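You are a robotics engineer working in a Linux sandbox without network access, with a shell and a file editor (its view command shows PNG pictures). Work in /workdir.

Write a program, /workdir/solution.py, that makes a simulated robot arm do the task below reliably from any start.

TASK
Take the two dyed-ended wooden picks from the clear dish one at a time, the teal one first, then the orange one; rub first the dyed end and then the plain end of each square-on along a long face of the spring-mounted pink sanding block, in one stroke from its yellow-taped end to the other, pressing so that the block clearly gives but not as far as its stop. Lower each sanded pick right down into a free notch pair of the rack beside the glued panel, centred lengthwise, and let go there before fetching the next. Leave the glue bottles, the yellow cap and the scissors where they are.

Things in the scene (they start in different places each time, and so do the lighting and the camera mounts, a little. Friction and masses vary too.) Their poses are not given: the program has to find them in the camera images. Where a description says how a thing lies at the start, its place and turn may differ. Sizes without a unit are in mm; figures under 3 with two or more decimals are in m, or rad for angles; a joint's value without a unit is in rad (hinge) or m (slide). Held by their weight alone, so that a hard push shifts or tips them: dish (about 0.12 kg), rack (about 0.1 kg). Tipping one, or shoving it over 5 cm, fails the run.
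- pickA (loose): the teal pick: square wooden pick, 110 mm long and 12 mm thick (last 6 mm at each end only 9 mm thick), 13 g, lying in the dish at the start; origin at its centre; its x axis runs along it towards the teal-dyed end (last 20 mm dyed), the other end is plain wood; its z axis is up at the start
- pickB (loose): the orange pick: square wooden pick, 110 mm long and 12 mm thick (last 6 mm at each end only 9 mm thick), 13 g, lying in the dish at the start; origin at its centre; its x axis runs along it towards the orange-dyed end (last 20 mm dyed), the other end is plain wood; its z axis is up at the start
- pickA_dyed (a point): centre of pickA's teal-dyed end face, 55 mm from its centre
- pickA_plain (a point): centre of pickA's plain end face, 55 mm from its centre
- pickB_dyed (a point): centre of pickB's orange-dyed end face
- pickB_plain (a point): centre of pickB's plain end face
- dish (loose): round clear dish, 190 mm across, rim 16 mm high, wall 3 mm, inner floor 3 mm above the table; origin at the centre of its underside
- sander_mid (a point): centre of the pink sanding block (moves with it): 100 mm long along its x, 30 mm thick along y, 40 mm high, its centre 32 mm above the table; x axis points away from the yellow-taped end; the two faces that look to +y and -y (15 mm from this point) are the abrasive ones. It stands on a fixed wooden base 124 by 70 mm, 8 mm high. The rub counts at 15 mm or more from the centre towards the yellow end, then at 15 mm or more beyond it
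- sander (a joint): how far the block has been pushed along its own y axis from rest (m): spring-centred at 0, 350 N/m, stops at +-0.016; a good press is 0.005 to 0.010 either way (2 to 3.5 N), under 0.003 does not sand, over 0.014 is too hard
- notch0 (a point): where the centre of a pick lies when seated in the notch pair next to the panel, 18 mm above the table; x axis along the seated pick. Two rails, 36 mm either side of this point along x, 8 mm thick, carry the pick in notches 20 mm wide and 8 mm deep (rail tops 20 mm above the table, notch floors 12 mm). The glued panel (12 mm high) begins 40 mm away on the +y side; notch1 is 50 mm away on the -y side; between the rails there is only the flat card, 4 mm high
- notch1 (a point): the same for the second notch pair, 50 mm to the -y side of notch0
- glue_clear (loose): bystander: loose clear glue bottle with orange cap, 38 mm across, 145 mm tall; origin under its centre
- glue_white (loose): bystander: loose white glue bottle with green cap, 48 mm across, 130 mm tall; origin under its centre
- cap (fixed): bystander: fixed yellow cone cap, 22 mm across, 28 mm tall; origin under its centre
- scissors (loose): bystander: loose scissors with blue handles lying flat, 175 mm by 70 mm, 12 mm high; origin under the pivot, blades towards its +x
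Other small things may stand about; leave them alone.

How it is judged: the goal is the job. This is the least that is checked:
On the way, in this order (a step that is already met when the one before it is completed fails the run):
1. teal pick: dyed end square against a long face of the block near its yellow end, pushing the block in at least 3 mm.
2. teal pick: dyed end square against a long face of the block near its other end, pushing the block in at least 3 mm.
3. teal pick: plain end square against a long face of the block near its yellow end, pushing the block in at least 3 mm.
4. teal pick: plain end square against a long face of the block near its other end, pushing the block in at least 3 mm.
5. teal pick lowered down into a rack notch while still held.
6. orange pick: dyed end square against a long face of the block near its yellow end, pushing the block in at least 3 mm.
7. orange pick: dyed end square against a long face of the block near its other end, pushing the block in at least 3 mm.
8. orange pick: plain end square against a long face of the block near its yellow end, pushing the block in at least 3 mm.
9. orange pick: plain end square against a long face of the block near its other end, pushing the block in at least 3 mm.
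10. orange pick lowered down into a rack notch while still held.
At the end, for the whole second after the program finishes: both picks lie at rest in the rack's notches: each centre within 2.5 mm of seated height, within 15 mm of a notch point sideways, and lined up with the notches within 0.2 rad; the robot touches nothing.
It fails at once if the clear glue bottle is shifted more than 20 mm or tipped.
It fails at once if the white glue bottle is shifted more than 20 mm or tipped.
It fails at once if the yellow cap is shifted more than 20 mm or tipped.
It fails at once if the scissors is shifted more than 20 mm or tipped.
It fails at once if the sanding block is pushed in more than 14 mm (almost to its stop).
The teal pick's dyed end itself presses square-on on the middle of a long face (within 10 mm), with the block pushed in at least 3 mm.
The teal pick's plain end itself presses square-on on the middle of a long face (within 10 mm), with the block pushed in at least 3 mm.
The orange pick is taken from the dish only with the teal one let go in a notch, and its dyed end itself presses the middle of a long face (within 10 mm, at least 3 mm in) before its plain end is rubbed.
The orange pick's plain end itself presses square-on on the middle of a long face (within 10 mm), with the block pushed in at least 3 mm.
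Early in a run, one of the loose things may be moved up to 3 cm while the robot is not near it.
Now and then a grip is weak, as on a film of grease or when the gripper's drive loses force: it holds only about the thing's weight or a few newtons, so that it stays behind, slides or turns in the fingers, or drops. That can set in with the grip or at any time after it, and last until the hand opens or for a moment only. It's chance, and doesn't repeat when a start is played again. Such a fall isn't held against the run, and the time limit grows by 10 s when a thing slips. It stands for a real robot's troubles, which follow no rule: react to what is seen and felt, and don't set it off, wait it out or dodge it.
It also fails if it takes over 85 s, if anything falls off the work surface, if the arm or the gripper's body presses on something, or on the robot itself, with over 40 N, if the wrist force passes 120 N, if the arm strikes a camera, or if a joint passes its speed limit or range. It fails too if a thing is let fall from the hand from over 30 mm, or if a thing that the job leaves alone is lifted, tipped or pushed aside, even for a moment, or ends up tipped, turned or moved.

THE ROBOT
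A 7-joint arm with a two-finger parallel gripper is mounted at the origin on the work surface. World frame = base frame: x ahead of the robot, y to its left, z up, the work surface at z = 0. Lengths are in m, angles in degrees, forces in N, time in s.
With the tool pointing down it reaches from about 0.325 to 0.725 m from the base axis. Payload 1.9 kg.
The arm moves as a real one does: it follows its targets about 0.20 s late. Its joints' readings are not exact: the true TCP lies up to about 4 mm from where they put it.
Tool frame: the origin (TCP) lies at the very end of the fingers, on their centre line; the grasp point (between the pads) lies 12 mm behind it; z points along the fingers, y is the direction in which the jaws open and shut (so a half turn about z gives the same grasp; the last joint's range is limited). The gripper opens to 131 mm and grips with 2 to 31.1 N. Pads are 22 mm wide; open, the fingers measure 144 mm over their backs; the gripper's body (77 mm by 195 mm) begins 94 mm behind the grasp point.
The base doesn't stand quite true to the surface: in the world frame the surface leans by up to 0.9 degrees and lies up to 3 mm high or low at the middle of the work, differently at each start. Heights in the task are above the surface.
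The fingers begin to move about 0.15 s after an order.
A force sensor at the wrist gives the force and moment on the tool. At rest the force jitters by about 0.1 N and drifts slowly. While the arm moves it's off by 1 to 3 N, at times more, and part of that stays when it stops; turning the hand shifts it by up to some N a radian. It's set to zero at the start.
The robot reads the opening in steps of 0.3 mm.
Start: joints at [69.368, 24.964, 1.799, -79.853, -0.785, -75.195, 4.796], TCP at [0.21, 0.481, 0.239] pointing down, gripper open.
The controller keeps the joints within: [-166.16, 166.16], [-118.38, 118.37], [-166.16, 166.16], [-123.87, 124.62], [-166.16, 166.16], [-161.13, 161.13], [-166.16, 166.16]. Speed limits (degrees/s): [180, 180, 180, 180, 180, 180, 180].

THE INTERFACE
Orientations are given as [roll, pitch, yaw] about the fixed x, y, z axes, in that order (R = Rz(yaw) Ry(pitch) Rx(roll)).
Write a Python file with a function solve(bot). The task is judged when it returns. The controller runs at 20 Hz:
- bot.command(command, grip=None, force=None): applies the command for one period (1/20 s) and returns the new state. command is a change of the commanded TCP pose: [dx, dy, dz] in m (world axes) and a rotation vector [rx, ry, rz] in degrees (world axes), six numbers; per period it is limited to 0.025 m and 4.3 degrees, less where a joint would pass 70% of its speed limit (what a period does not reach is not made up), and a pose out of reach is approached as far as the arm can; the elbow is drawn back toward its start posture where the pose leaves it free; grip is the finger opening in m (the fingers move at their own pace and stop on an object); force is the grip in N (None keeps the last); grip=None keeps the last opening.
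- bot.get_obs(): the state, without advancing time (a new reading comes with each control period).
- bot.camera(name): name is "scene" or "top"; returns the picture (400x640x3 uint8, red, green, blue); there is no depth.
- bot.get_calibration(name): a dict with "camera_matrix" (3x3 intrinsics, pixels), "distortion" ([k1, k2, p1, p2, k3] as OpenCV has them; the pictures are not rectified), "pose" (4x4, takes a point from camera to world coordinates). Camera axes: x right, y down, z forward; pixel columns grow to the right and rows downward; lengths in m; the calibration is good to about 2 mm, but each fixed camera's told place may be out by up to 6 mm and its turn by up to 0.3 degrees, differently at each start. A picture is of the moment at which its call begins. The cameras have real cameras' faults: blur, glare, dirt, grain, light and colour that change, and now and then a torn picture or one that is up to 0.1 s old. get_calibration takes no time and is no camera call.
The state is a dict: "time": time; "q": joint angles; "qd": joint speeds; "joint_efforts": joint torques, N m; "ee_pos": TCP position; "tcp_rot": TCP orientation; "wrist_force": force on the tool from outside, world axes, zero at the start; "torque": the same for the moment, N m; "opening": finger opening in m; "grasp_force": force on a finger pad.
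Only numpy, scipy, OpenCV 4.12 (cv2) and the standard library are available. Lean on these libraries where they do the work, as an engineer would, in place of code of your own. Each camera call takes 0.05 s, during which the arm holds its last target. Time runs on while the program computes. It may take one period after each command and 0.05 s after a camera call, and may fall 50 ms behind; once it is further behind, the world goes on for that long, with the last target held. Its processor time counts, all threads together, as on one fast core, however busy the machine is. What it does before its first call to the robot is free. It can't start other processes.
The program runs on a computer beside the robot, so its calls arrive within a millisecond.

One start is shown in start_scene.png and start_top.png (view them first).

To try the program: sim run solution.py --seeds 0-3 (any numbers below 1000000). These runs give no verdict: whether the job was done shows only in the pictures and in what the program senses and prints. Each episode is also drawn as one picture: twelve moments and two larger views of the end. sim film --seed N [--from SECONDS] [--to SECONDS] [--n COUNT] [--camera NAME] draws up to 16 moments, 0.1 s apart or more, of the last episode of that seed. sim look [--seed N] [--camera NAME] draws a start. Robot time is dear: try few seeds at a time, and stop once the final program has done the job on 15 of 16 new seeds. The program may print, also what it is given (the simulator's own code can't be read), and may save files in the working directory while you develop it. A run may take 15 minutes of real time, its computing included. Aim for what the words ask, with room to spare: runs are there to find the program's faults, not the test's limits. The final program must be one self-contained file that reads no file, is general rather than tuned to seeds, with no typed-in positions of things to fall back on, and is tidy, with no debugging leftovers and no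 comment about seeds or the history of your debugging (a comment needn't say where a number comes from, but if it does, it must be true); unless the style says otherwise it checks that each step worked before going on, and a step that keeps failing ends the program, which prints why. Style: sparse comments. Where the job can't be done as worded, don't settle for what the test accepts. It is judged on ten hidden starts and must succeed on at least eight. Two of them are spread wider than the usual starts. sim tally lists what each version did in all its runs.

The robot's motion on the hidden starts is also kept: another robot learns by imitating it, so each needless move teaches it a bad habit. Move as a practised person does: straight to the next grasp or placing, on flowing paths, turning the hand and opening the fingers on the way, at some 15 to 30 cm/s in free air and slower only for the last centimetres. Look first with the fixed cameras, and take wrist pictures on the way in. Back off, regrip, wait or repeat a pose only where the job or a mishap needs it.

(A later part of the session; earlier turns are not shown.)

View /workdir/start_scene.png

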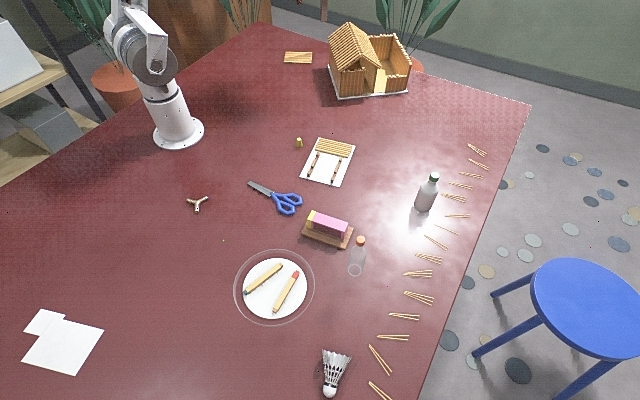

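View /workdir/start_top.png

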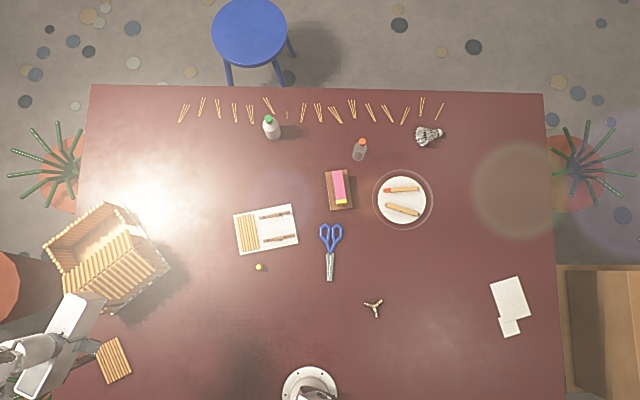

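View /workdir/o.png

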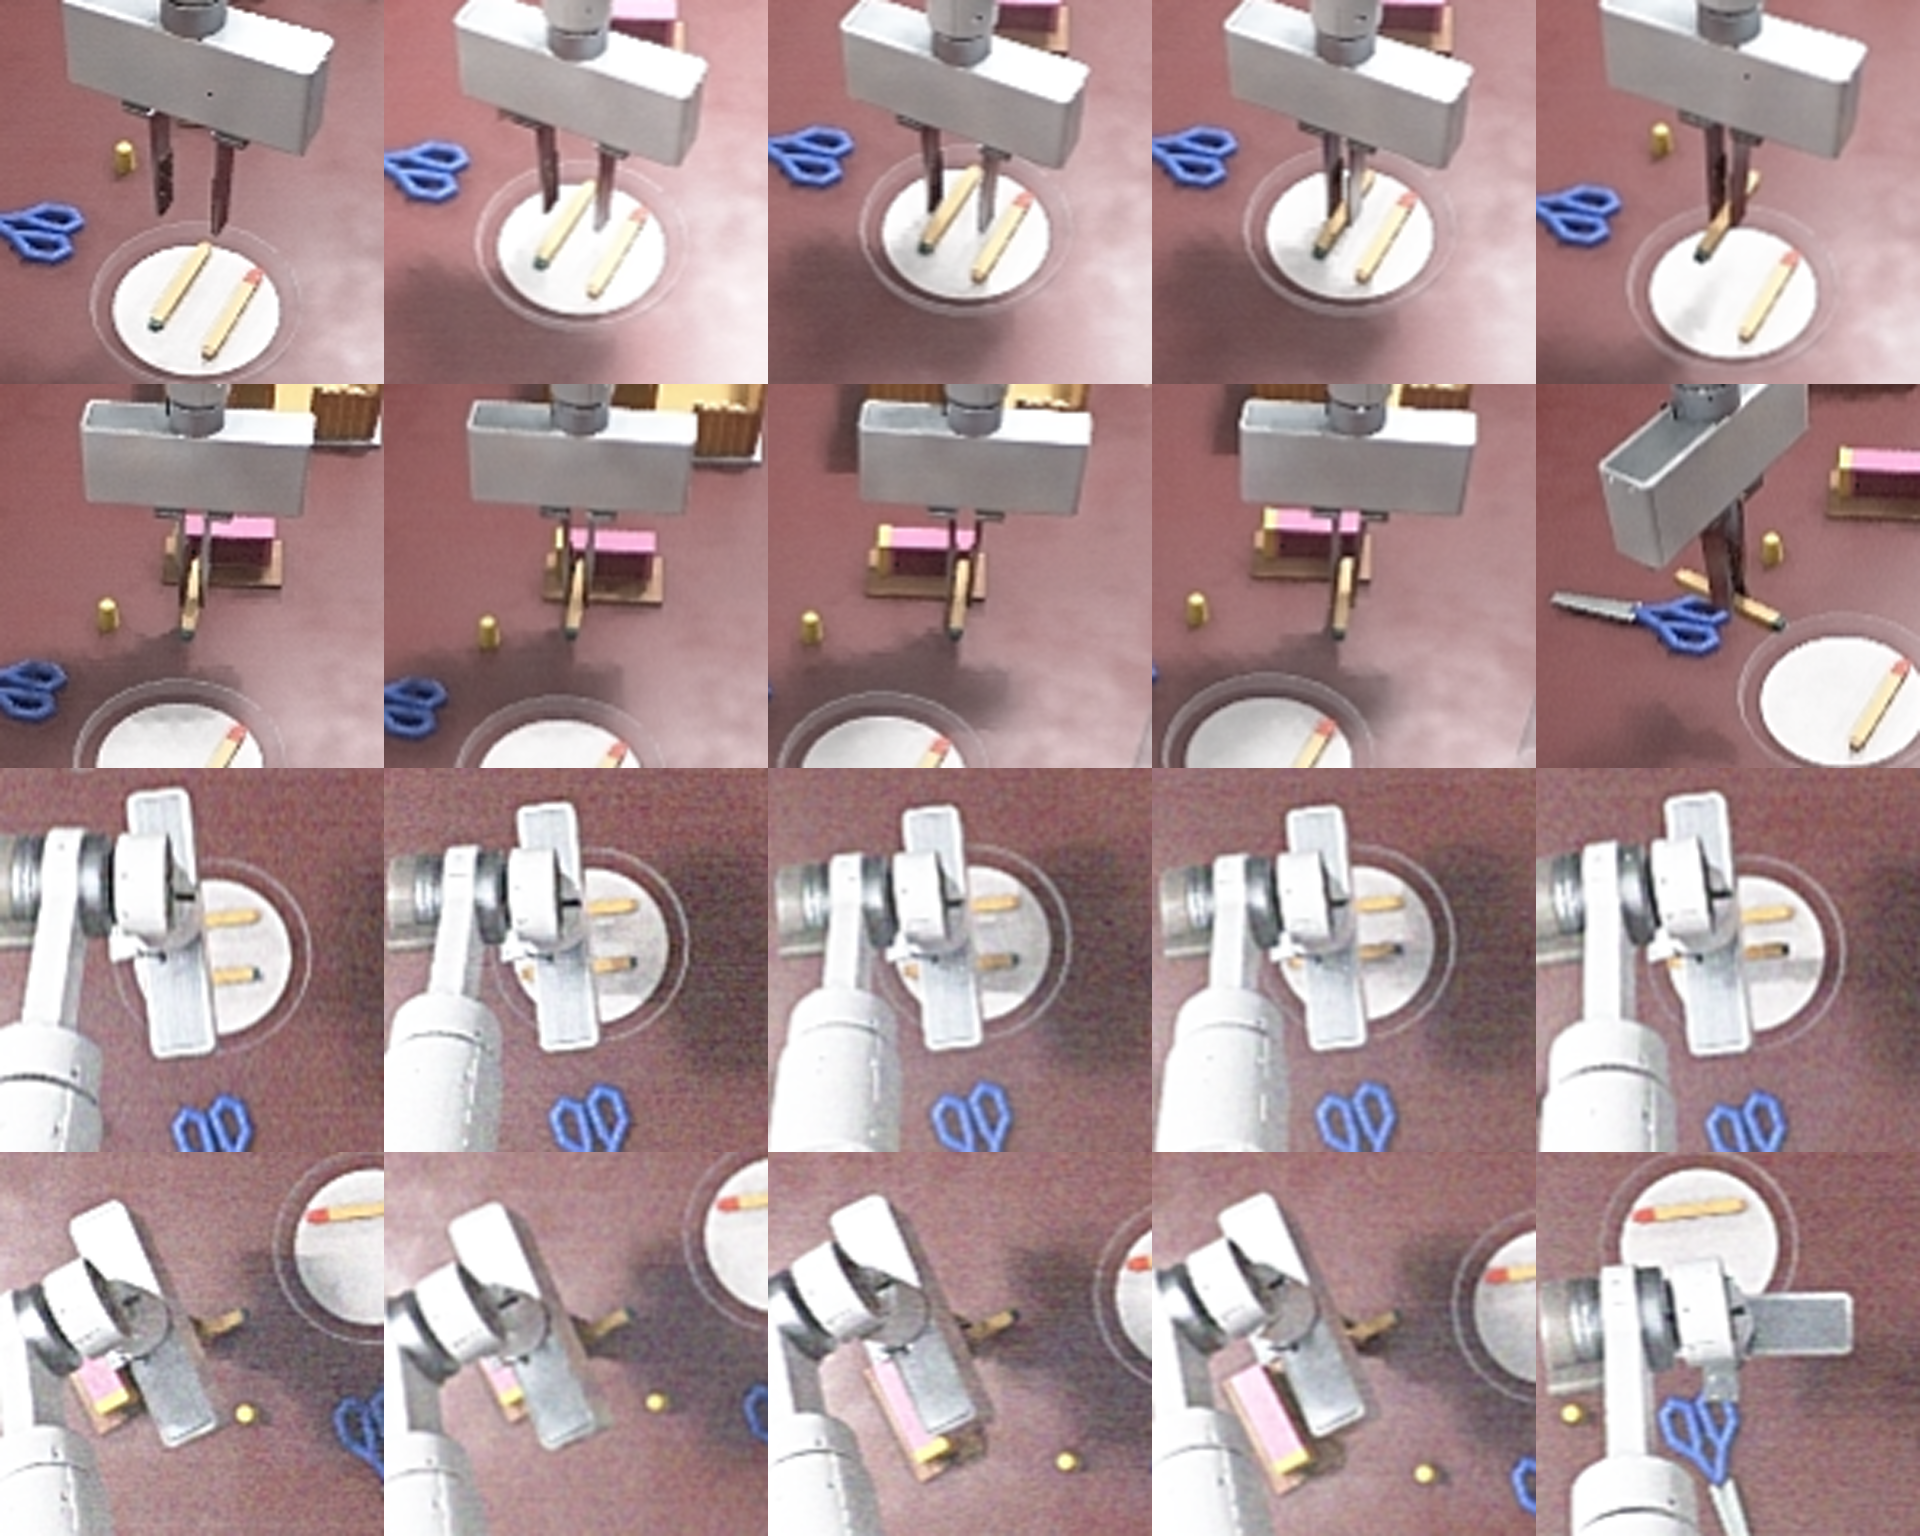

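```bash
cd /workdir; cat > vis.py <<'E'
import cv2
import numpy as np
from scipy.spatial.transform import Rotation

cv2.setNumThreads(1)
MM = 1e-3
TABLE, WHITE, WOOD, BROWN = (150, 90, 95), (240, 240, 240), (235, 195, 125), (175, 125, 90)
PINK, YELLOW, ORANGE, TEAL = (245, 160, 215), (245, 220, 100), (230, 100, 75), (60, 110, 100)
OPPONENT = np.float32([[1 / 3, 1 / 3, 1 / 3], [1, -1, 0], [0, 1, -1]])


def rot_z(yaw):
    c, s = np.cos(yaw), np.sin(yaw)
    return np.array([[c, -s, 0], [s, c, 0], [0, 0, 1]])


def wrap(angle):
    return (angle + np.pi) % (2 * np.pi) - np.pi


def box(colour, x0, x1, y0, y1, z0, z1):
    return prism(colour, [(x0, y0), (x1, y0), (x1, y1), (x0, y1)], z0, z1)


def disc(colour, radius, z0, z1):
    a = np.linspace(0, 2 * np.pi, 24, endpoint=False)
    return prism(colour, radius * np.c_[np.cos(a), np.sin(a)], z0, z1)


def prism(colour, outline, z0, z1):
    n = len(outline)
    return colour, MM * np.vstack([np.c_[outline, np.full(n, z)] for z in (z0, z1)])


DISH = [disc(WHITE, 75.5, 3, 3.5)]
RACK = [box(WHITE, -64, 64, -80, 100, 0, 4), box(WOOD, -56, 56, 40, 92, 4, 12)] + [
    box(BROWN, x - 4, x + 4, -72, 22, 4, 17) for x in (-36, 36)]
BLOCK = [box(BROWN, -62, 62, -35, 35, 0, 8), box(YELLOW, -50, -38, -15, 15, 12, 52),
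         box(PINK, -38, 50, -15, 15, 12, 52)]


class Camera:
    def __init__(self, calibration):
        self.K = np.array(calibration["camera_matrix"], float)
        self.dist = np.array(calibration["distortion"], float)
        pose = np.array(calibration["pose"], float)
        self.told_R, self.told_at = pose[:3, :3], pose[:3, 3]
        self.R, self.at = self.told_R, self.told_at

    def project(self, points):
        q = (points - self.at) @ self.R
        z = np.maximum(q[..., 2], 0.05)
        x, y = q[..., 0] / z, q[..., 1] / z
        k1, k2, p1, p2, k3 = self.dist
        r = np.minimum(x * x + y * y, 1.5)
        gain = 1 + r * (k1 + r * (k2 + r * k3))
        u = x * gain + 2 * p1 * x * y + p2 * (r + 2 * x * x)
        v = y * gain + 2 * p2 * x * y + p1 * (r + 2 * y * y)
        return np.stack([u, v], -1) * self.K.diagonal()[:2] + self.K[:2, 2]

    def rectify(self, image, corner, shape, step, z):
        x, y = np.meshgrid(np.arange(shape[0]), np.arange(shape[1]))
        grid = np.dstack([corner[0] + step * x, corner[1] + step * y, np.full(x.shape, z)])
        return cv2.remap(image, self.project(grid).astype(np.float32), None, cv2.INTER_LINEAR,
                         borderMode=cv2.BORDER_REPLICATE)


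def template(parts, yaw, step, half, ground):
    n = 2 * round(half / step) + 1
    image = np.full((3 * n, 3 * n, 3), ground, np.uint8)
    for colour, v in parts:
        outline = (v[len(v) // 2:] @ rot_z(yaw).T)[:, :2] * 3 / step + (3 * n - 1) / 2
        cv2.fillConvexPoly(image, np.int32(outline * 16), colour, shift=4)
    return cv2.transform(np.float32(cv2.resize(image, (n, n), interpolation=cv2.INTER_AREA)), OPPONENT)


def search(views, parts, z, half, yaws, weights):
    step, corner, shape = 5 * MM, np.array([0.15, -0.6]), (145, 240)
    maps = [cam.rectify(cv2.blur(im, (2,2)), corner, shape, step, z) * np.float32(weights) for cam, im in views]
    best = (-1,)
    for yaw in yaws:
        t = template(parts, yaw, step, half, TABLE) * np.float32(weights)
        score = sum(cv2.matchTemplate(m, t, cv2.TM_CCOEFF_NORMED) for m in maps) / len(maps)
        _, peak, _, at = cv2.minMaxLoc(score)
        if peak > best[0]:
            best = peak, np.r_[corner + step * (np.array(at) + len(t) // 2), yaw]
    return best
E
cat > t1.py <<'E'
from vis import *
import pickle,time
out={};rows=[]
for s in range(48):
    d=pickle.load(open(f'data/s{s}.pk','rb'))
    views=[(Camera(d[n][0]),cv2.transform(np.float32(np.median(d[n][1][:3],0)),OPPONENT)) for n in('top','scene')]
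    t=time.time();Y=np.radians(np.arange(0,360,12))
    r=[search(views,DISH,.004,.095,[0],(1,1,1)),search(views,RACK,.006,.11,Y,(1,1,1.5)),search(views,BLOCK[1:],.052,.06,Y,(.5,.5,1.5))]
    print(s,'%.2f'%(time.time()-t),*['%.2f %s'%(a,np.round(b,2)) for a,b in r]);out[s]=r
    c=views[0][0];im=np.uint8(np.median(d['top'][1],0))
    for (a,b),z in zip(r,(0,0,.052)):
        p=np.r_[b[:2],z];u=c.project(np.array([p,p+.05*rot_z(b[2])[:,0]])).astype(int)
        cv2.line(im,u[0],u[1],(0,0,255),1);cv2.circle(im,u[0],2,(0,160,0),-1)
    rows.append(im[120:310,150:470])
pickle.dump(out,open('coarse.pk','wb'))
cv2.imwrite('o.png',np.vstack([np.hstack(rows[i:i+6]) for i in range(0,48,6)])[...,::-1])
E
OMP_NUM_THREADS=1 python3 t1.py
```

View /workdir/o.png

```text
0 0.51 0.62 [ 0.46 -0.38  0.  ] 0.86 [ 0.46 -0.36  0.21] 0.62 [0.46 0.3  5.45]
1 0.50 0.81 [ 0.52 -0.35  0.  ] 0.71 [ 0.57 -0.13  0.  ] 0.62 [0.54 0.17 0.  ]
2 0.53 0.83 [0.55 0.24 0.  ] 0.85 [ 0.53 -0.19  5.65] 0.78 [ 0.66 -0.02  5.65]
3 0.52 0.87 [ 0.46 -0.27  0.  ] 0.91 [ 0.54 -0.02  5.86] 0.78 [0.53 0.2  0.  ]
4 0.51 0.85 [0.5  0.32 0.  ] 0.90 [ 0.6  -0.26  5.86] 0.73 [ 0.55 -0.02  0.  ]
5 0.50 0.81 [0.64 0.02 0.  ] 0.71 [0.56 0.26 5.65] 0.65 [ 0.42 -0.21  5.86]
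6 0.51 0.86 [ 0.57 -0.14  0.  ] 0.88 [0.57 0.36 6.07] 0.71 [ 0.61 -0.36  0.63]
7 0.52 0.85 [ 0.66 -0.02  0.  ] 0.90 [ 0.55 -0.27  0.42] 0.71 [0.43 0.34 5.86]
8 0.52 0.84 [0.49 0.28 0.  ] 0.80 [0.47 0.01 6.07] 0.59 [ 0.57 -0.33  5.86]
9 0.52 0.61 [ 0.43 -0.27  0.  ] 0.81 [ 0.43 -0.26  0.21] 0.50 [ 0.6  -0.12  5.65]
10 0.53 0.75 [ 0.49 -0.04  0.  ] 0.86 [ 0.53 -0.3   0.42] 0.72 [0.6  0.24 6.07]
11 0.52 0.68 [0.6  0.24 0.  ] 0.73 [ 0.5  -0.12  5.86] 0.50 [ 0.5  -0.29  0.  ]
12 0.55 0.87 [0.62 0.12 0.  ] 0.85 [ 0.43 -0.18  5.86] 0.61 [0.49 0.34 0.  ]
13 0.52 0.87 [0.55 0.03 0.  ] 0.91 [ 0.36 -0.27  5.65] 0.69 [0.44 0.29 0.42]
14 0.52 0.87 [ 0.6  -0.27  0.  ] 0.88 [ 0.54 -0.01  0.21] 0.72 [0.61 0.19 5.65]
15 0.50 0.87 [0.6  0.25 0.  ] 0.85 [ 0.68 -0.02  6.07] 0.71 [ 0.44 -0.33  0.63]
16 0.50 0.83 [ 0.61 -0.21  0.  ] 0.81 [0.65 0.03 0.42] 0.65 [0.44 0.3  6.07]
17 0.49 0.86 [0.53 0.31 0.  ] 0.69 [ 0.6  -0.14  0.21] 0.54 [ 0.57 -0.3   0.21]
18 0.50 0.76 [0.42 0.33 0.  ] 0.73 [ 0.56 -0.06  0.  ] 0.47 [ 0.58 -0.34  0.42]
19 0.49 0.89 [ 0.55 -0.26  0.  ] 0.88 [0.46 0.04 0.  ] 0.76 [0.5  0.33 0.  ]
20 0.51 0.86 [0.45 0.27 0.  ] 0.87 [ 0.57 -0.05  0.63] 0.79 [ 0.6  -0.36  5.86]
21 0.54 0.87 [0.51 0.04 0.  ] 0.86 [0.54 0.3  5.86] 0.80 [ 0.62 -0.36  0.21]
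22 0.51 0.89 [0.54 0.09 0.  ] 0.77 [0.66 0.26 0.42] 0.80 [ 0.5  -0.32  6.07]
23 0.52 0.87 [0.5  0.22 0.  ] 0.86 [ 0.43 -0.24  5.86] 0.74 [ 0.72 -0.05  6.07]
24 0.52 0.81 [0.45 0.17 0.  ] 0.80 [ 0.44 -0.18  5.86] 0.73 [0.64 0.1  6.07]
25 0.51 0.83 [ 0.57 -0.14  0.  ] 0.83 [ 0.4  -0.34  0.42] 0.66 [0.59 0.23 0.63]
26 0.51 0.77 [ 0.56 -0.26  0.  ] 0.82 [ 0.68 -0.01  5.86] 0.71 [0.53 0.25 6.07]
27 0.52 0.88 [0.44 0.17 0.  ] 0.82 [ 0.57 -0.16  5.86] 0.59 [0.64 0.   5.86]
28 0.55 0.88 [ 0.51 -0.25  0.  ] 0.85 [0.66 0.06 0.63] 0.70 [0.5  0.23 0.63]
29 0.54 0.80 [0.49 0.24 0.  ] 0.84 [ 0.58 -0.18  6.07] 0.65 [ 0.52 -0.01  0.21]
30 0.51 0.82 [ 0.56 -0.01  0.  ] 0.76 [0.43 0.23 5.86] 0.61 [ 0.48 -0.18  0.21]
31 0.50 0.90 [ 0.58 -0.07  0.  ] 0.83 [ 0.47 -0.34  5.86] 0.74 [0.42 0.22 0.84]
32 0.52 0.84 [0.59 0.26 0.  ] 0.82 [ 0.55 -0.04  0.21] 0.81 [ 0.58 -0.29  0.  ]
33 0.53 0.79 [ 0.58 -0.25  0.  ] 0.84 [0.62 0.31 0.21] 0.74 [ 0.66 -0.1   5.86]
34 0.54 0.86 [0.48 0.37 0.  ] 0.88 [ 0.52 -0.03  0.42] 0.72 [ 0.54 -0.33  0.21]
35 0.55 0.90 [ 0.53 -0.02  0.  ] 0.83 [0.4  0.33 0.42] 0.53 [ 0.49 -0.36  5.65]
36 0.52 0.89 [ 0.47 -0.28  0.  ] 0.87 [0.5  0.33 0.42] 0.72 [ 0.52 -0.1   6.07]
37 0.53 0.75 [0.46 0.17 0.  ] 0.82 [ 0.59 -0.2   5.86] 0.56 [ 0.48 -0.05  0.42]
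38 0.53 0.83 [0.53 0.19 0.  ] 0.89 [ 0.57 -0.12  0.  ] 0.64 [ 0.64 -0.31  5.65]
39 0.53 0.81 [ 0.57 -0.3   0.  ] 0.81 [0.44 0.31 5.86] 0.72 [0.69 0.   0.21]
40 0.51 0.80 [ 0.43 -0.34  0.  ] 0.68 [0.62 0.32 6.07] 0.52 [ 0.56 -0.07  5.65]
41 0.49 0.85 [0.55 0.01 0.  ] 0.82 [0.48 0.24 0.21] 0.83 [ 0.59 -0.37  0.63]
42 0.52 0.86 [0.56 0.31 0.  ] 0.86 [ 0.48 -0.24  0.42] 0.73 [0.48 0.04 0.63]
43 0.51 0.78 [ 0.49 -0.24  0.  ] 0.83 [0.52 0.31 6.07] 0.73 [0.46 0.09 0.63]
44 0.50 0.86 [ 0.55 -0.26  0.  ] 0.82 [0.57 0.18 6.07] 0.78 [ 0.64 -0.02  6.07]
45 0.50 0.80 [ 0.66 -0.04  0.  ] 0.75 [ 0.51 -0.34  0.21] 0.47 [0.48 0.35 0.63]
46 0.49 0.84 [0.46 0.26 0.  ] 0.84 [ 0.57 -0.26  0.42] 0.77 [0.49 0.01 0.  ]
47 0.52 0.86 [ 0.58 -0.25  0.  ] 0.80 [0.52 0.04 0.42] 0.73 [0.52 0.24 0.42]
```

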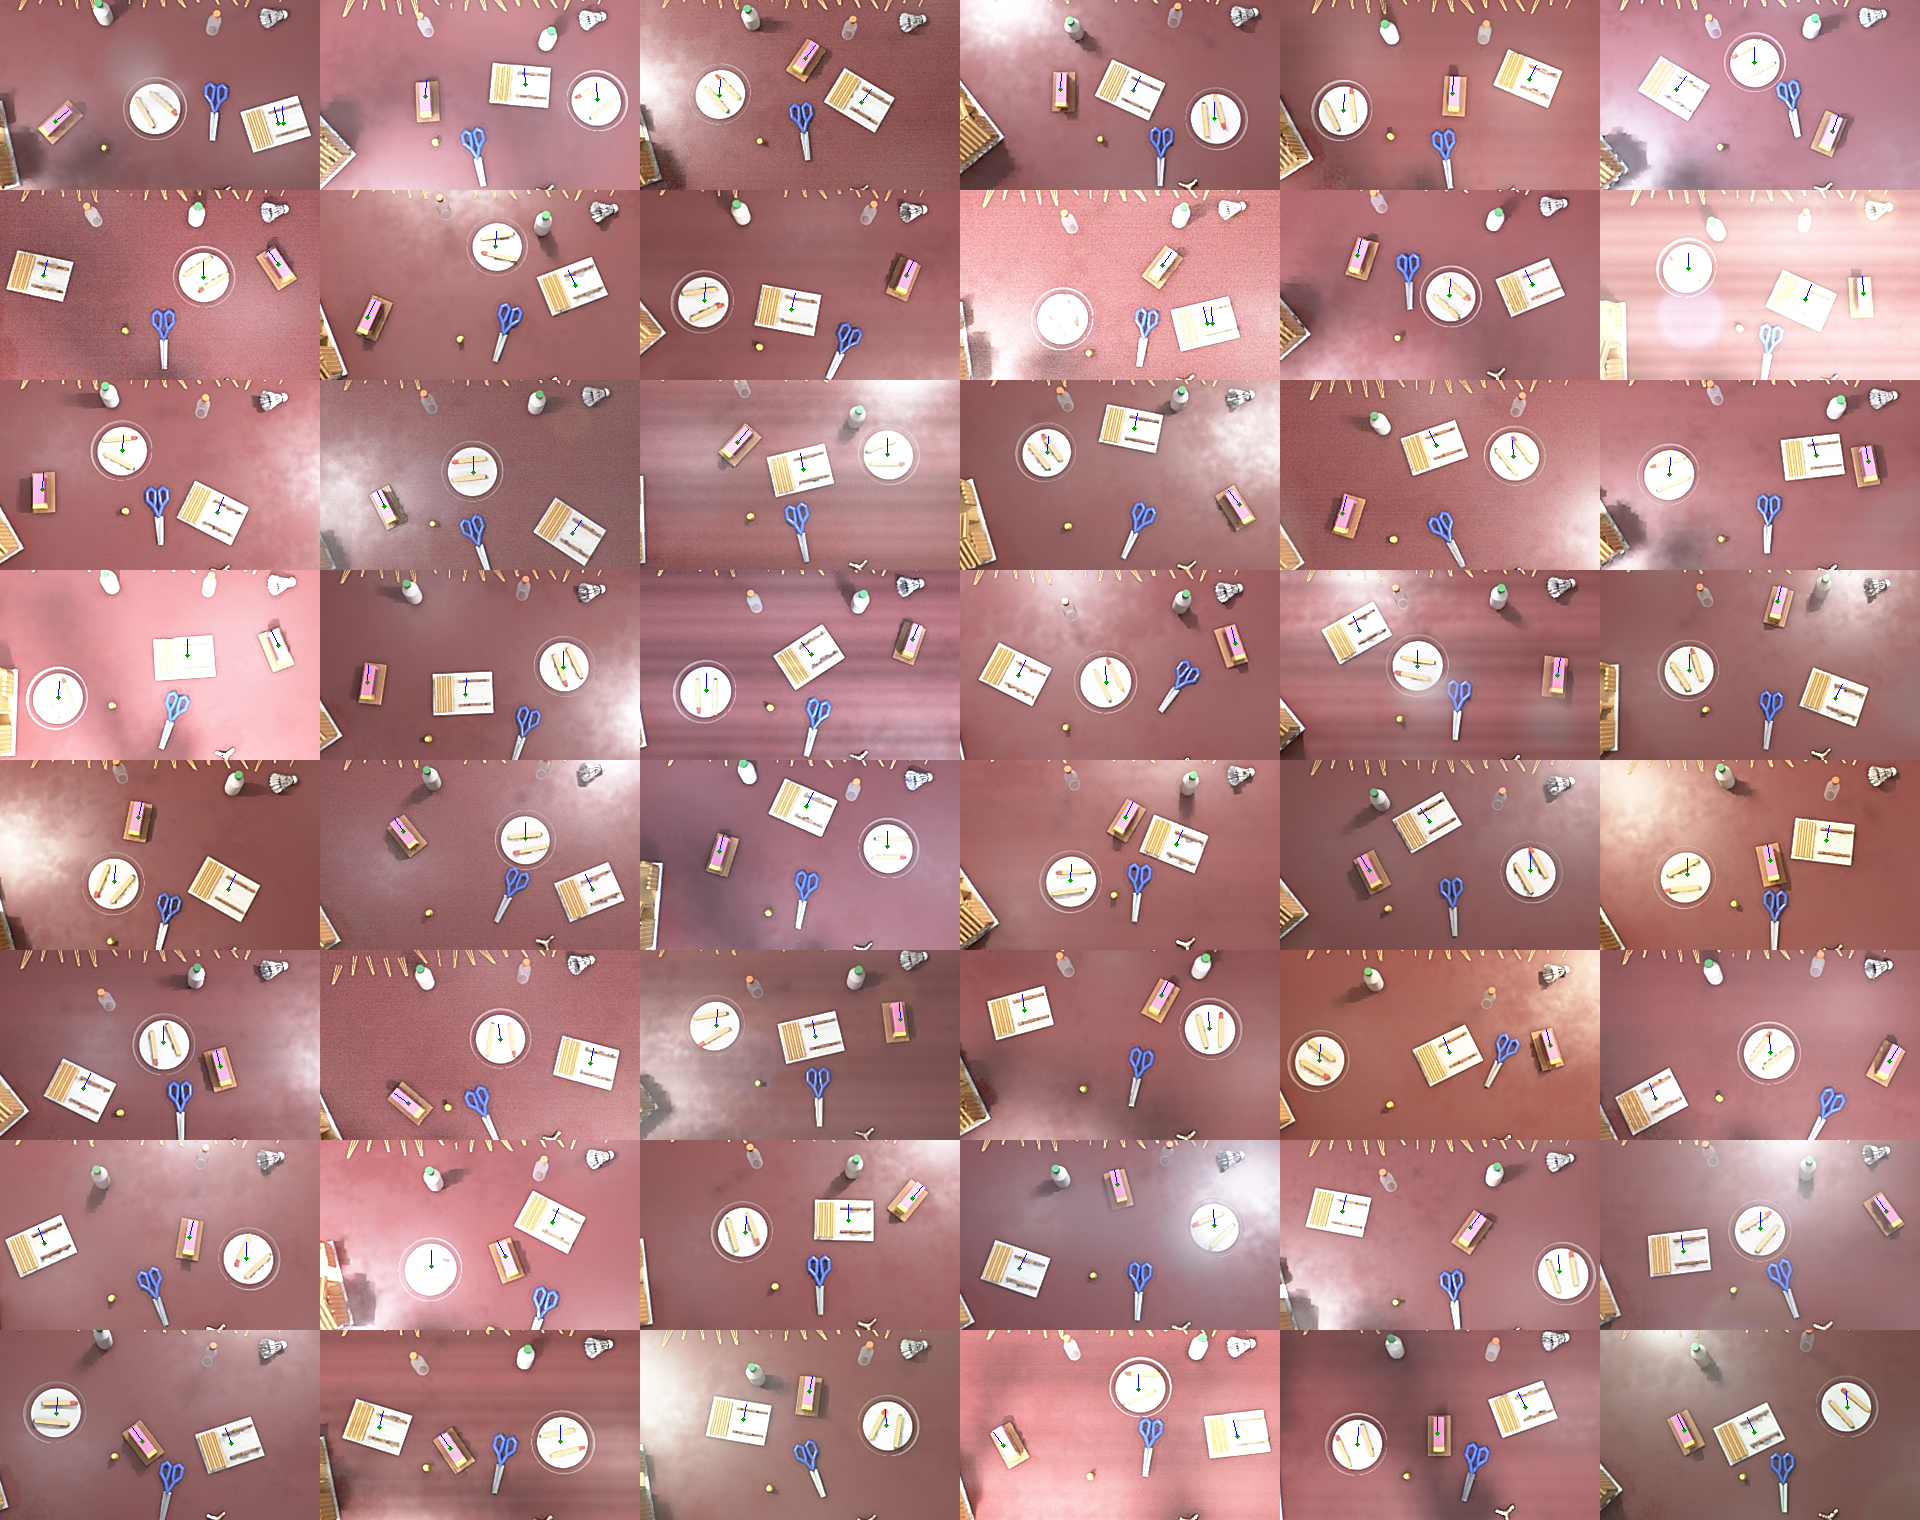

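```bash
cd /workdir; cat >> vis.py <<'E'


def flat(z):
    return lambda x: (rot_z(x[2]), np.array([x[0], x[1], z]))


def render(cam, parts, R, at, corner, size):
    """Share of each pixel covered by each visible face; layer 0 is the background."""
    S = 4
    labels = np.zeros((size[1] * S, size[0] * S), np.uint8)
    eye = (cam.at - at) @ R
    count = 0
    for colour, v in sorted(parts, key=lambda p: (p[1][-1, 2], -np.linalg.norm(p[1].mean(0) - eye))):
        n = len(v) // 2
        px = np.int32(((cam.project(v @ R.T + at) - corner + 0.5) * S - 0.5) * 16)
        faces = [np.arange(n, 2 * n)]
        for i in range(n if n == 4 else 0):
            j = (i + 1) % n
            edge, to_eye = v[j] - v[i], eye - v[i]
            if edge[1] * to_eye[0] > edge[0] * to_eye[1]:
                faces.insert(0, [i, j, j + n, i + n])
        for face in faces:
            count += 1
            cv2.fillConvexPoly(labels, px[face], count, shift=4)
    return np.dstack([cv2.resize(cv2.compare(labels, k, cv2.CMP_EQ), size, interpolation=cv2.INTER_AREA)
                      for k in range(count + 1)]).astype(np.float32) / 255


def fit(cam, image, parts, pose, x, weights=(1, 1, 1), hidden=(), backdrop=None, blurs=(2, 1.5, 1, .6, .6)):
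    x = np.array(x, float)
    vertices = np.vstack([v for _, v in parts])

    def outline(x):
        R, at = pose(x)
        return cam.project(vertices @ R.T + at)

    px = outline(x)
    lo = np.maximum(px.min(0) - 10, 0).astype(int)
    hi = np.minimum(px.max(0) + 11, image.shape[1::-1]).astype(int)
    if min(hi - lo) < 12:
        return None
    size = tuple(int(n) for n in hi - lo)
    window = np.s_[lo[1]:hi[1], lo[0]:hi[0]]
    free = np.ones(size[::-1], np.uint8)
    for solid in hidden:
        cv2.fillConvexPoly(free, cv2.convexHull(np.int32(np.round(cam.project(solid) - lo))), 0)
    homogeneous = np.c_[px - lo, np.ones(len(px))]
    flows = [np.linalg.lstsq(homogeneous, (outline(x + d) - px) / 1e-4, rcond=None)[0]
             for d in 1e-4 * np.eye(len(x))]
    for blur in blurs:
        cover = render(cam, parts, *pose(x), lo, size)
        near = cv2.dilate(np.uint8(cover[..., 0] < .9), np.ones((3, 3), np.uint8), iterations=int(2.5 + blur))
        use = (near & free) > 0
        if use.sum() < 60:
            return None
        cover = cv2.GaussianBlur(cover, (0, 0), np.hypot(blur, .6))
        seen = cv2.GaussianBlur(image[window], (0, 0), blur)[use] * np.float32(weights)
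        v, u = np.nonzero(use)
        ground = np.c_[u - u.mean(), v - v.mean()] / 20
        if backdrop is not None:
            ground = np.c_[ground, cv2.GaussianBlur(backdrop[window], (0, 0), blur)[use] / 50]
        basis = np.c_[cover[use], ground * cover[use][:, :1]]
        w = np.ones((len(seen), 1))
        for _ in range(2):
            solver = np.linalg.solve(basis.T @ (w * basis) + .01 * np.eye(basis.shape[1]), (w * basis).T)
            colours = solver @ seen
            error = seen - basis @ colours
            e2 = (error ** 2).sum(1, keepdims=True)
            weight, w = w, 1 / (1 + e2 / (6 * np.median(e2) + 10))
        layers = cover.shape[2]
        behind = colours[0] + ground @ colours[layers:]
        slopes = [g[use][:, 1:] @ colours[1:layers] + g[use][:, :1] * behind
                  for g in np.gradient(cover, axis=(1, 0))]
        J = []
        for flow in flows:
            move = np.c_[u, v, np.ones(len(u))] @ flow
            j = -slopes[0] * move[:, :1] - slopes[1] * move[:, 1:]
            J.append(((j - basis @ (solver @ j)) * np.sqrt(weight)).ravel())
        J = np.array(J)
        info = J @ J.T + 1e3 * np.eye(len(x))
        x += np.linalg.solve(info, J @ (error * np.sqrt(weight)).ravel())
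    plain = np.c_[np.ones(len(u)), ground]
    rest = seen - plain @ np.linalg.lstsq(plain, seen, rcond=None)[0]
    quality = 1 - (weight * e2).sum() / ((weight * rest ** 2).sum() + 1e-6)
    return x, np.linalg.inv(info) * 6 * ((weight * e2).mean() + 4), quality
E
cat > t2.py <<'E'
from vis import *
import pickle,time
np.set_printoptions(precision=1,suppress=True,linewidth=200)
co=pickle.load(open('coarse.pk','rb'))
acc={};res={}
for s in range(48):
    d=pickle.load(open(f'data/s{s}.pk','rb'));line=[]
    for k,(M,z,wt) in enumerate(((DISH,.003,(1,1,1)),(RACK,.004,(1,1,1)),(BLOCK,.052,(.4,1,1)))):
        if k==0 and s in(0,9):continue
        xs=[]
        for n in('top','scene'):
            c=Camera(d[n][0]);raw=np.float32(np.median(d[n][1][:3],0));im=cv2.transform(raw,OPPONENT)
            t=time.time();x,C,q=fit(c,im,M,flat(0),co[s][k][1],wt,blurs=(2.5,2,1.5,1,.6,.6));t=time.time()-t
            xs.append((x,np.sqrt(np.diag(C)),q))
            g=np.arange(-110,110.1,.5)*MM;X,Y=np.meshgrid(g,g)
            P=np.dstack([X,Y,X*0])@rot_z(x[2]).T+[x[0],x[1],[z,.014,z][k]]
            if k==1 and n=='top':
                acc.setdefault('card',[]).append(cv2.remap(raw,c.project(P-[0,0,.01]).astype(np.float32),None,cv2.INTER_CUBIC))
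            acc.setdefault((n,k),[]).append(cv2.remap(raw,c.project(P).astype(np.float32),None,cv2.INTER_CUBIC))
        line+=['|',(xs[0][0]-xs[1][0])*[1e3,1e3,57.3*(k>0)],'%.2f %.2f'%(xs[0][2],xs[1][2])]
    print(s,*line,int(t*1e3),xs[0][1]*1e3)
A={k:np.mean(v,0) for k,v in acc.items()};pickle.dump(A,open('avg.pk','wb'))
cv2.imwrite('o.png',np.vstack([np.hstack([A[n,k] for k in range(3)]) for n in('top','scene')])[...,::-1])
E
export OMP_NUM_THREADS=1; python3 t2.py
```

View /workdir/o.png

```text
0 | [ 9.3  1.9 -0.2] 0.96 0.96 | [13.1 -8.7  0.6] 0.92 0.84 15 [0.2 0.2 6.4]
1 | [-6.4  9.8  0. ] 0.97 0.80 | [-8.3 11.6 -0.3] 0.97 0.93 | [-6.2 11.1  0.6] 0.91 0.94 19 [0.4 0.3 7.3]
2 | [10.3 -5.4 -0. ] 0.92 0.76 | [ 5.5 -0.9 -0.5] 0.97 0.95 | [ 8.2 -2.   0.4] 0.92 0.92 21 [0.3 0.3 6.7]
3 | [-2.8 -1.9 -0. ] 0.92 0.79 | [-1.6  0.5 -0.5] 0.97 0.96 | [-1.1  1.2  0. ] 0.91 0.92 18 [0.3 0.2 7.2]
4 | [ 5.7 -8.2  0. ] 0.92 0.79 | [-1.  -3.  -0.4] 0.98 0.96 | [ 2.8 -4.8 -0.1] 0.96 0.92 21 [0.3 0.2 5.3]
5 | [ 0.2  0.6 -0. ] 0.98 0.87 | [ 4.1  1.4 -0.9] 0.96 0.93 | [-4.1  6.1  0. ] 0.91 0.93 23 [0.4 0.4 7.5]
6 | [-1.3 -5.   0. ] 0.95 0.85 | [-1.7 -5.7  0.1] 0.94 0.95 | [-2.1 -4.2  0.9] 0.93 0.93 28 [0.2 0.2 6.4]
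7 | [ 1.8 -4.5  0. ] 0.91 0.81 | [-0.3 -1.8  0.2] 0.97 0.94 | [  2.6 -10.9   0.1] 0.93 0.95 17 [0.2 0.2 6.8]
8 | [-7.8  5.7  0. ] 0.89 0.90 | [-7.3  3.   0.3] 0.95 0.98 | [-6.3 -0.1  0.7] 0.93 0.87 27 [0.3 0.3 6.6]
9 | [10.6 -0.9 -0.1] 0.97 0.97 | [10.9 -0.6  0.2] 0.91 0.83 23 [0.4 0.4 7.3]
10 | [-0.9 -7.6 -0. ] 0.94 0.64 | [-4.2 -3.1  0.1] 0.96 0.94 | [-0.7 -8.7 -0.1] 0.94 0.93 19 [0.3 0.2 6.3]
11 | [-2.5  6.9 -0. ] 0.95 0.70 | [-4.1  5.8  0. ] 0.94 0.95 | [-4.5  4.7 -0. ] 0.89 0.96 24 [0.5 0.3 6.6]
12 | [-2.7  6.6  0. ] 0.94 0.85 | [-4.8  5.9 -0.2] 0.96 0.96 | [-6.5 12.1 -0.9] 0.94 0.95 17 [0.3 0.3 6.8]
13 | [6.8 2.1 0. ] 0.91 0.87 | [6.2 1.  0.2] 0.95 0.96 | [5.4 2.7 1.2] 0.83 0.93 14 [0.4 0.3 7.9]
14 | [ 1.1 -0.1  0. ] 0.92 0.89 | [-1.6  1.3  0.1] 0.96 0.98 | [0.2 0.2 0.3] 0.92 0.94 19 [0.3 0.2 6.5]
15 | [-1.   2.4  0. ] 0.89 0.79 | [-3.8  6.2 -0.3] 0.97 0.95 | [-5.5  7.2  0.2] 0.91 0.97 24 [0.2 0.2 6.4]
16 | [-4.8 -9.8  0. ] 0.94 0.85 | [-7.9 -7.6 -0.2] 0.97 0.95 | [-7.4 -6.7  1. ] 0.95 0.95 17 [0.2 0.2 6.4]
17 | [-4.9  1.   0. ] 0.96 0.93 | [-11.    6.9  -0.4] 0.98 0.95 | [-11.    7.4  -0.1] 0.95 0.91 24 [0.3 0.2 6.4]
18 | [-4.5  0.3  0. ] 0.98 0.67 | [-4.7  2.3 -0.2] 0.97 0.92 | [-4.8  2.9 -0.2] 0.95 0.93 24 [0.3 0.2 4.7]
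19 | [ 8.   4.6 -0. ] 0.89 0.92 | [ 7.4  1.  -0.2] 0.96 0.97 | [ 8.3 -0.9 -0.2] 0.97 0.94 18 [0.2 0.2 4.8]
20 | [-6.1  2.4  0. ] 0.97 0.81 | [-3.9 -2.1  0.3] 0.96 0.94 | [ 3.  -5.3  0.8] 0.88 0.92 30 [0.4 0.3 8.1]
21 | [ 9.1  0.7 -0. ] 0.95 0.78 | [7.9 2.3 0.2] 0.95 0.98 | [8.4 3.3 0.7] 0.96 0.95 27 [0.2 0.2 4.8]
22 | [ 2.6 -2.8 -0. ] 0.91 0.90 | [2.7 0.2 0.3] 0.94 0.96 | [ 2.1 -4.2 -0. ] 0.94 0.93 28 [0.2 0.3 6.7]
23 | [ 3.1 -6.7 -0. ] 0.88 0.80 | [ 1.9 -7.7 -0.1] 0.97 0.97 | [ 3.3 -8.7 -0.1] 0.94 0.96 25 [0.3 0.3 6.6]
24 | [-4.4  8.9 -0. ] 0.85 0.81 | [-6.4 10.9 -0.4] 0.97 0.95 | [-2.8  8.1  0.2] 0.91 0.91 23 [0.3 0.3 6.8]
25 | [-4.6  5.1  0. ] 0.89 0.85 | [-3.4  3.7  0.8] 0.94 0.96 | [-9.   7.4  1.6] 0.94 0.94 19 [0.2 0.3 6.4]
26 | [-9.4 -2.3 -0. ] 0.97 0.68 | [-10.   -0.3  -0.4] 0.98 0.92 | [-8.   0.8 -0.4] 0.97 0.94 19 [0.2 0.2 5. ]
27 | [ 2.4 -6.3 -0. ] 0.88 0.90 | [-0.2 -4.4 -0.2] 0.97 0.98 | [ 3.1 -6.7 -0.3] 0.92 0.93 21 [0.3 0.3 6.4]
28 | [-0.3 -1.2  0. ] 0.84 0.90 | [-0.6 -1.6  0.2] 0.96 0.98 | [-3.1 -1.6  0.3] 0.95 0.94 16 [0.2 0.2 6.2]
29 | [-11.    6.9  -0. ] 0.85 0.87 | [-6.4  5.3  0.4] 0.97 0.95 | [-7.6  5.5  1.2] 0.91 0.93 19 [0.3 0.2 7.1]
30 | [-9.  -0.5  0. ] 0.89 0.87 | [-13.1   2.2   0.6] 0.95 0.97 | [-8.9 -0.4  0.4] 0.92 0.94 20 [0.3 0.2 6. ]
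31 | [12.  -0.1 -0. ] 0.96 0.89 | [ 8.   3.4 -0.5] 0.97 0.93 | [12.4 -0.1 -0.5] 0.95 0.94 16 [0.2 0.2 5.3]
32 | [5.3 8.7 0. ] 0.87 0.89 | [ 2.2  8.7 -0. ] 0.97 0.96 | [4.8 8.6 0.2] 0.97 0.95 26 [0.2 0.2 5.4]
33 | [-0.2  0.5  0. ] 0.93 0.76 | [-4.1  2.8 -0.3] 0.98 0.96 | [-1.8  2.4  0.7] 0.97 0.95 23 [0.2 0.2 4.2]
34 | [-0.3 -5.4  0. ] 0.85 0.79 | [-2.7 -4.5 -0.1] 0.96 0.96 | [-3.9 -0.6  0.6] 0.87 0.96 26 [0.4 0.3 8.1]
35 | [-1.2  6.1  0. ] 0.95 0.90 | [-3.7  7.6  0. ] 0.95 0.95 | [-2.1  5.9 -0. ] 0.93 0.71 26 [0.3 0.3 5.7]
36 | [ 0.2 -7.8 -0. ] 0.93 0.91 | [-3.4 -5.4  0.2] 0.97 0.97 | [-1.2 -6.1  0.8] 0.96 0.95 22 [0.2 0.2 5.1]
37 | [-8.3  1.4 -0. ] 0.98 0.77 | [-3.  -0.4  0. ] 0.98 0.91 | [-4.7 -0.5  1.5] 0.92 0.91 19 [0.4 0.3 6.7]
38 | [ 3.9 12.9  0. ] 0.90 0.81 | [4.8 9.7 0.3] 0.96 0.96 | [ 7.1  7.6 -0.1] 0.94 0.95 31 [0.2 0.2 5.3]
39 | [-5.4 -3.9  0. ] 0.87 0.89 | [-7.6 -4.5 -0.2] 0.94 0.97 | [-5.5 -4.  -0.4] 0.93 0.96 18 [0.3 0.3 7.3]
40 | [ -6. -10.  -0.] 0.92 0.73 | [-12.3 -18.7  -0.1] 0.98 0.93 | [ -8.6 -11.5   0.5] 0.92 0.83 20 [0.3 0.3 7.1]
41 | [-3.1 -0.9 -0. ] 0.89 0.88 | [-7.5  0.6  0.2] 0.96 0.98 | [-0.6  1.   1. ] 0.92 0.97 26 [0.2 0.2 7. ]
42 | [ 2.4 -5.8 -0. ] 0.79 0.87 | [-1.9 -3.6 -0.1] 0.93 0.97 | [ 0.7 -4.   0.3] 0.95 0.94 18 [0.2 0.2 5.9]
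43 | [ 1.2 -5.2  0. ] 0.94 0.63 | [-1.  -8.4  0.4] 0.96 0.95 | [-0.  -7.   0.5] 0.93 0.89 19 [0.3 0.3 6.3]
44 | [-0.2 -0.1 -0. ] 0.89 0.78 | [-5.3  0.1  0.1] 0.97 0.96 | [-1.9 -0.2 -0. ] 0.91 0.93 23 [0.3 0.3 7.8]
45 | [12.  -9.6 -0. ] 0.96 0.83 | [11.2 -7.3 -0.3] 0.97 0.92 | [ 14.5 -11.3  -0.4] 0.87 0.89 14 [0.4 0.3 7.3]
46 | [-3.  0.  0.] 0.95 0.74 | [-2.1 -1.5 -0.1] 0.97 0.92 | [-3.  -0.2  0.4] 0.97 0.95 23 [0.2 0.2 5.2]
47 | [ 6.4  7.7 -0. ] 0.90 0.81 | [ 6.  10.1  0. ] 0.95 0.95 | [ 6.3 11.1  0.2] 0.98 0.94 14 [0.2 0.1 3.6]
[ WARN:0@18.047] global loadsave.cpp:1063 imwrite_ Unsupported depth image for selected encoder is fallbacked to CV_8U.
```

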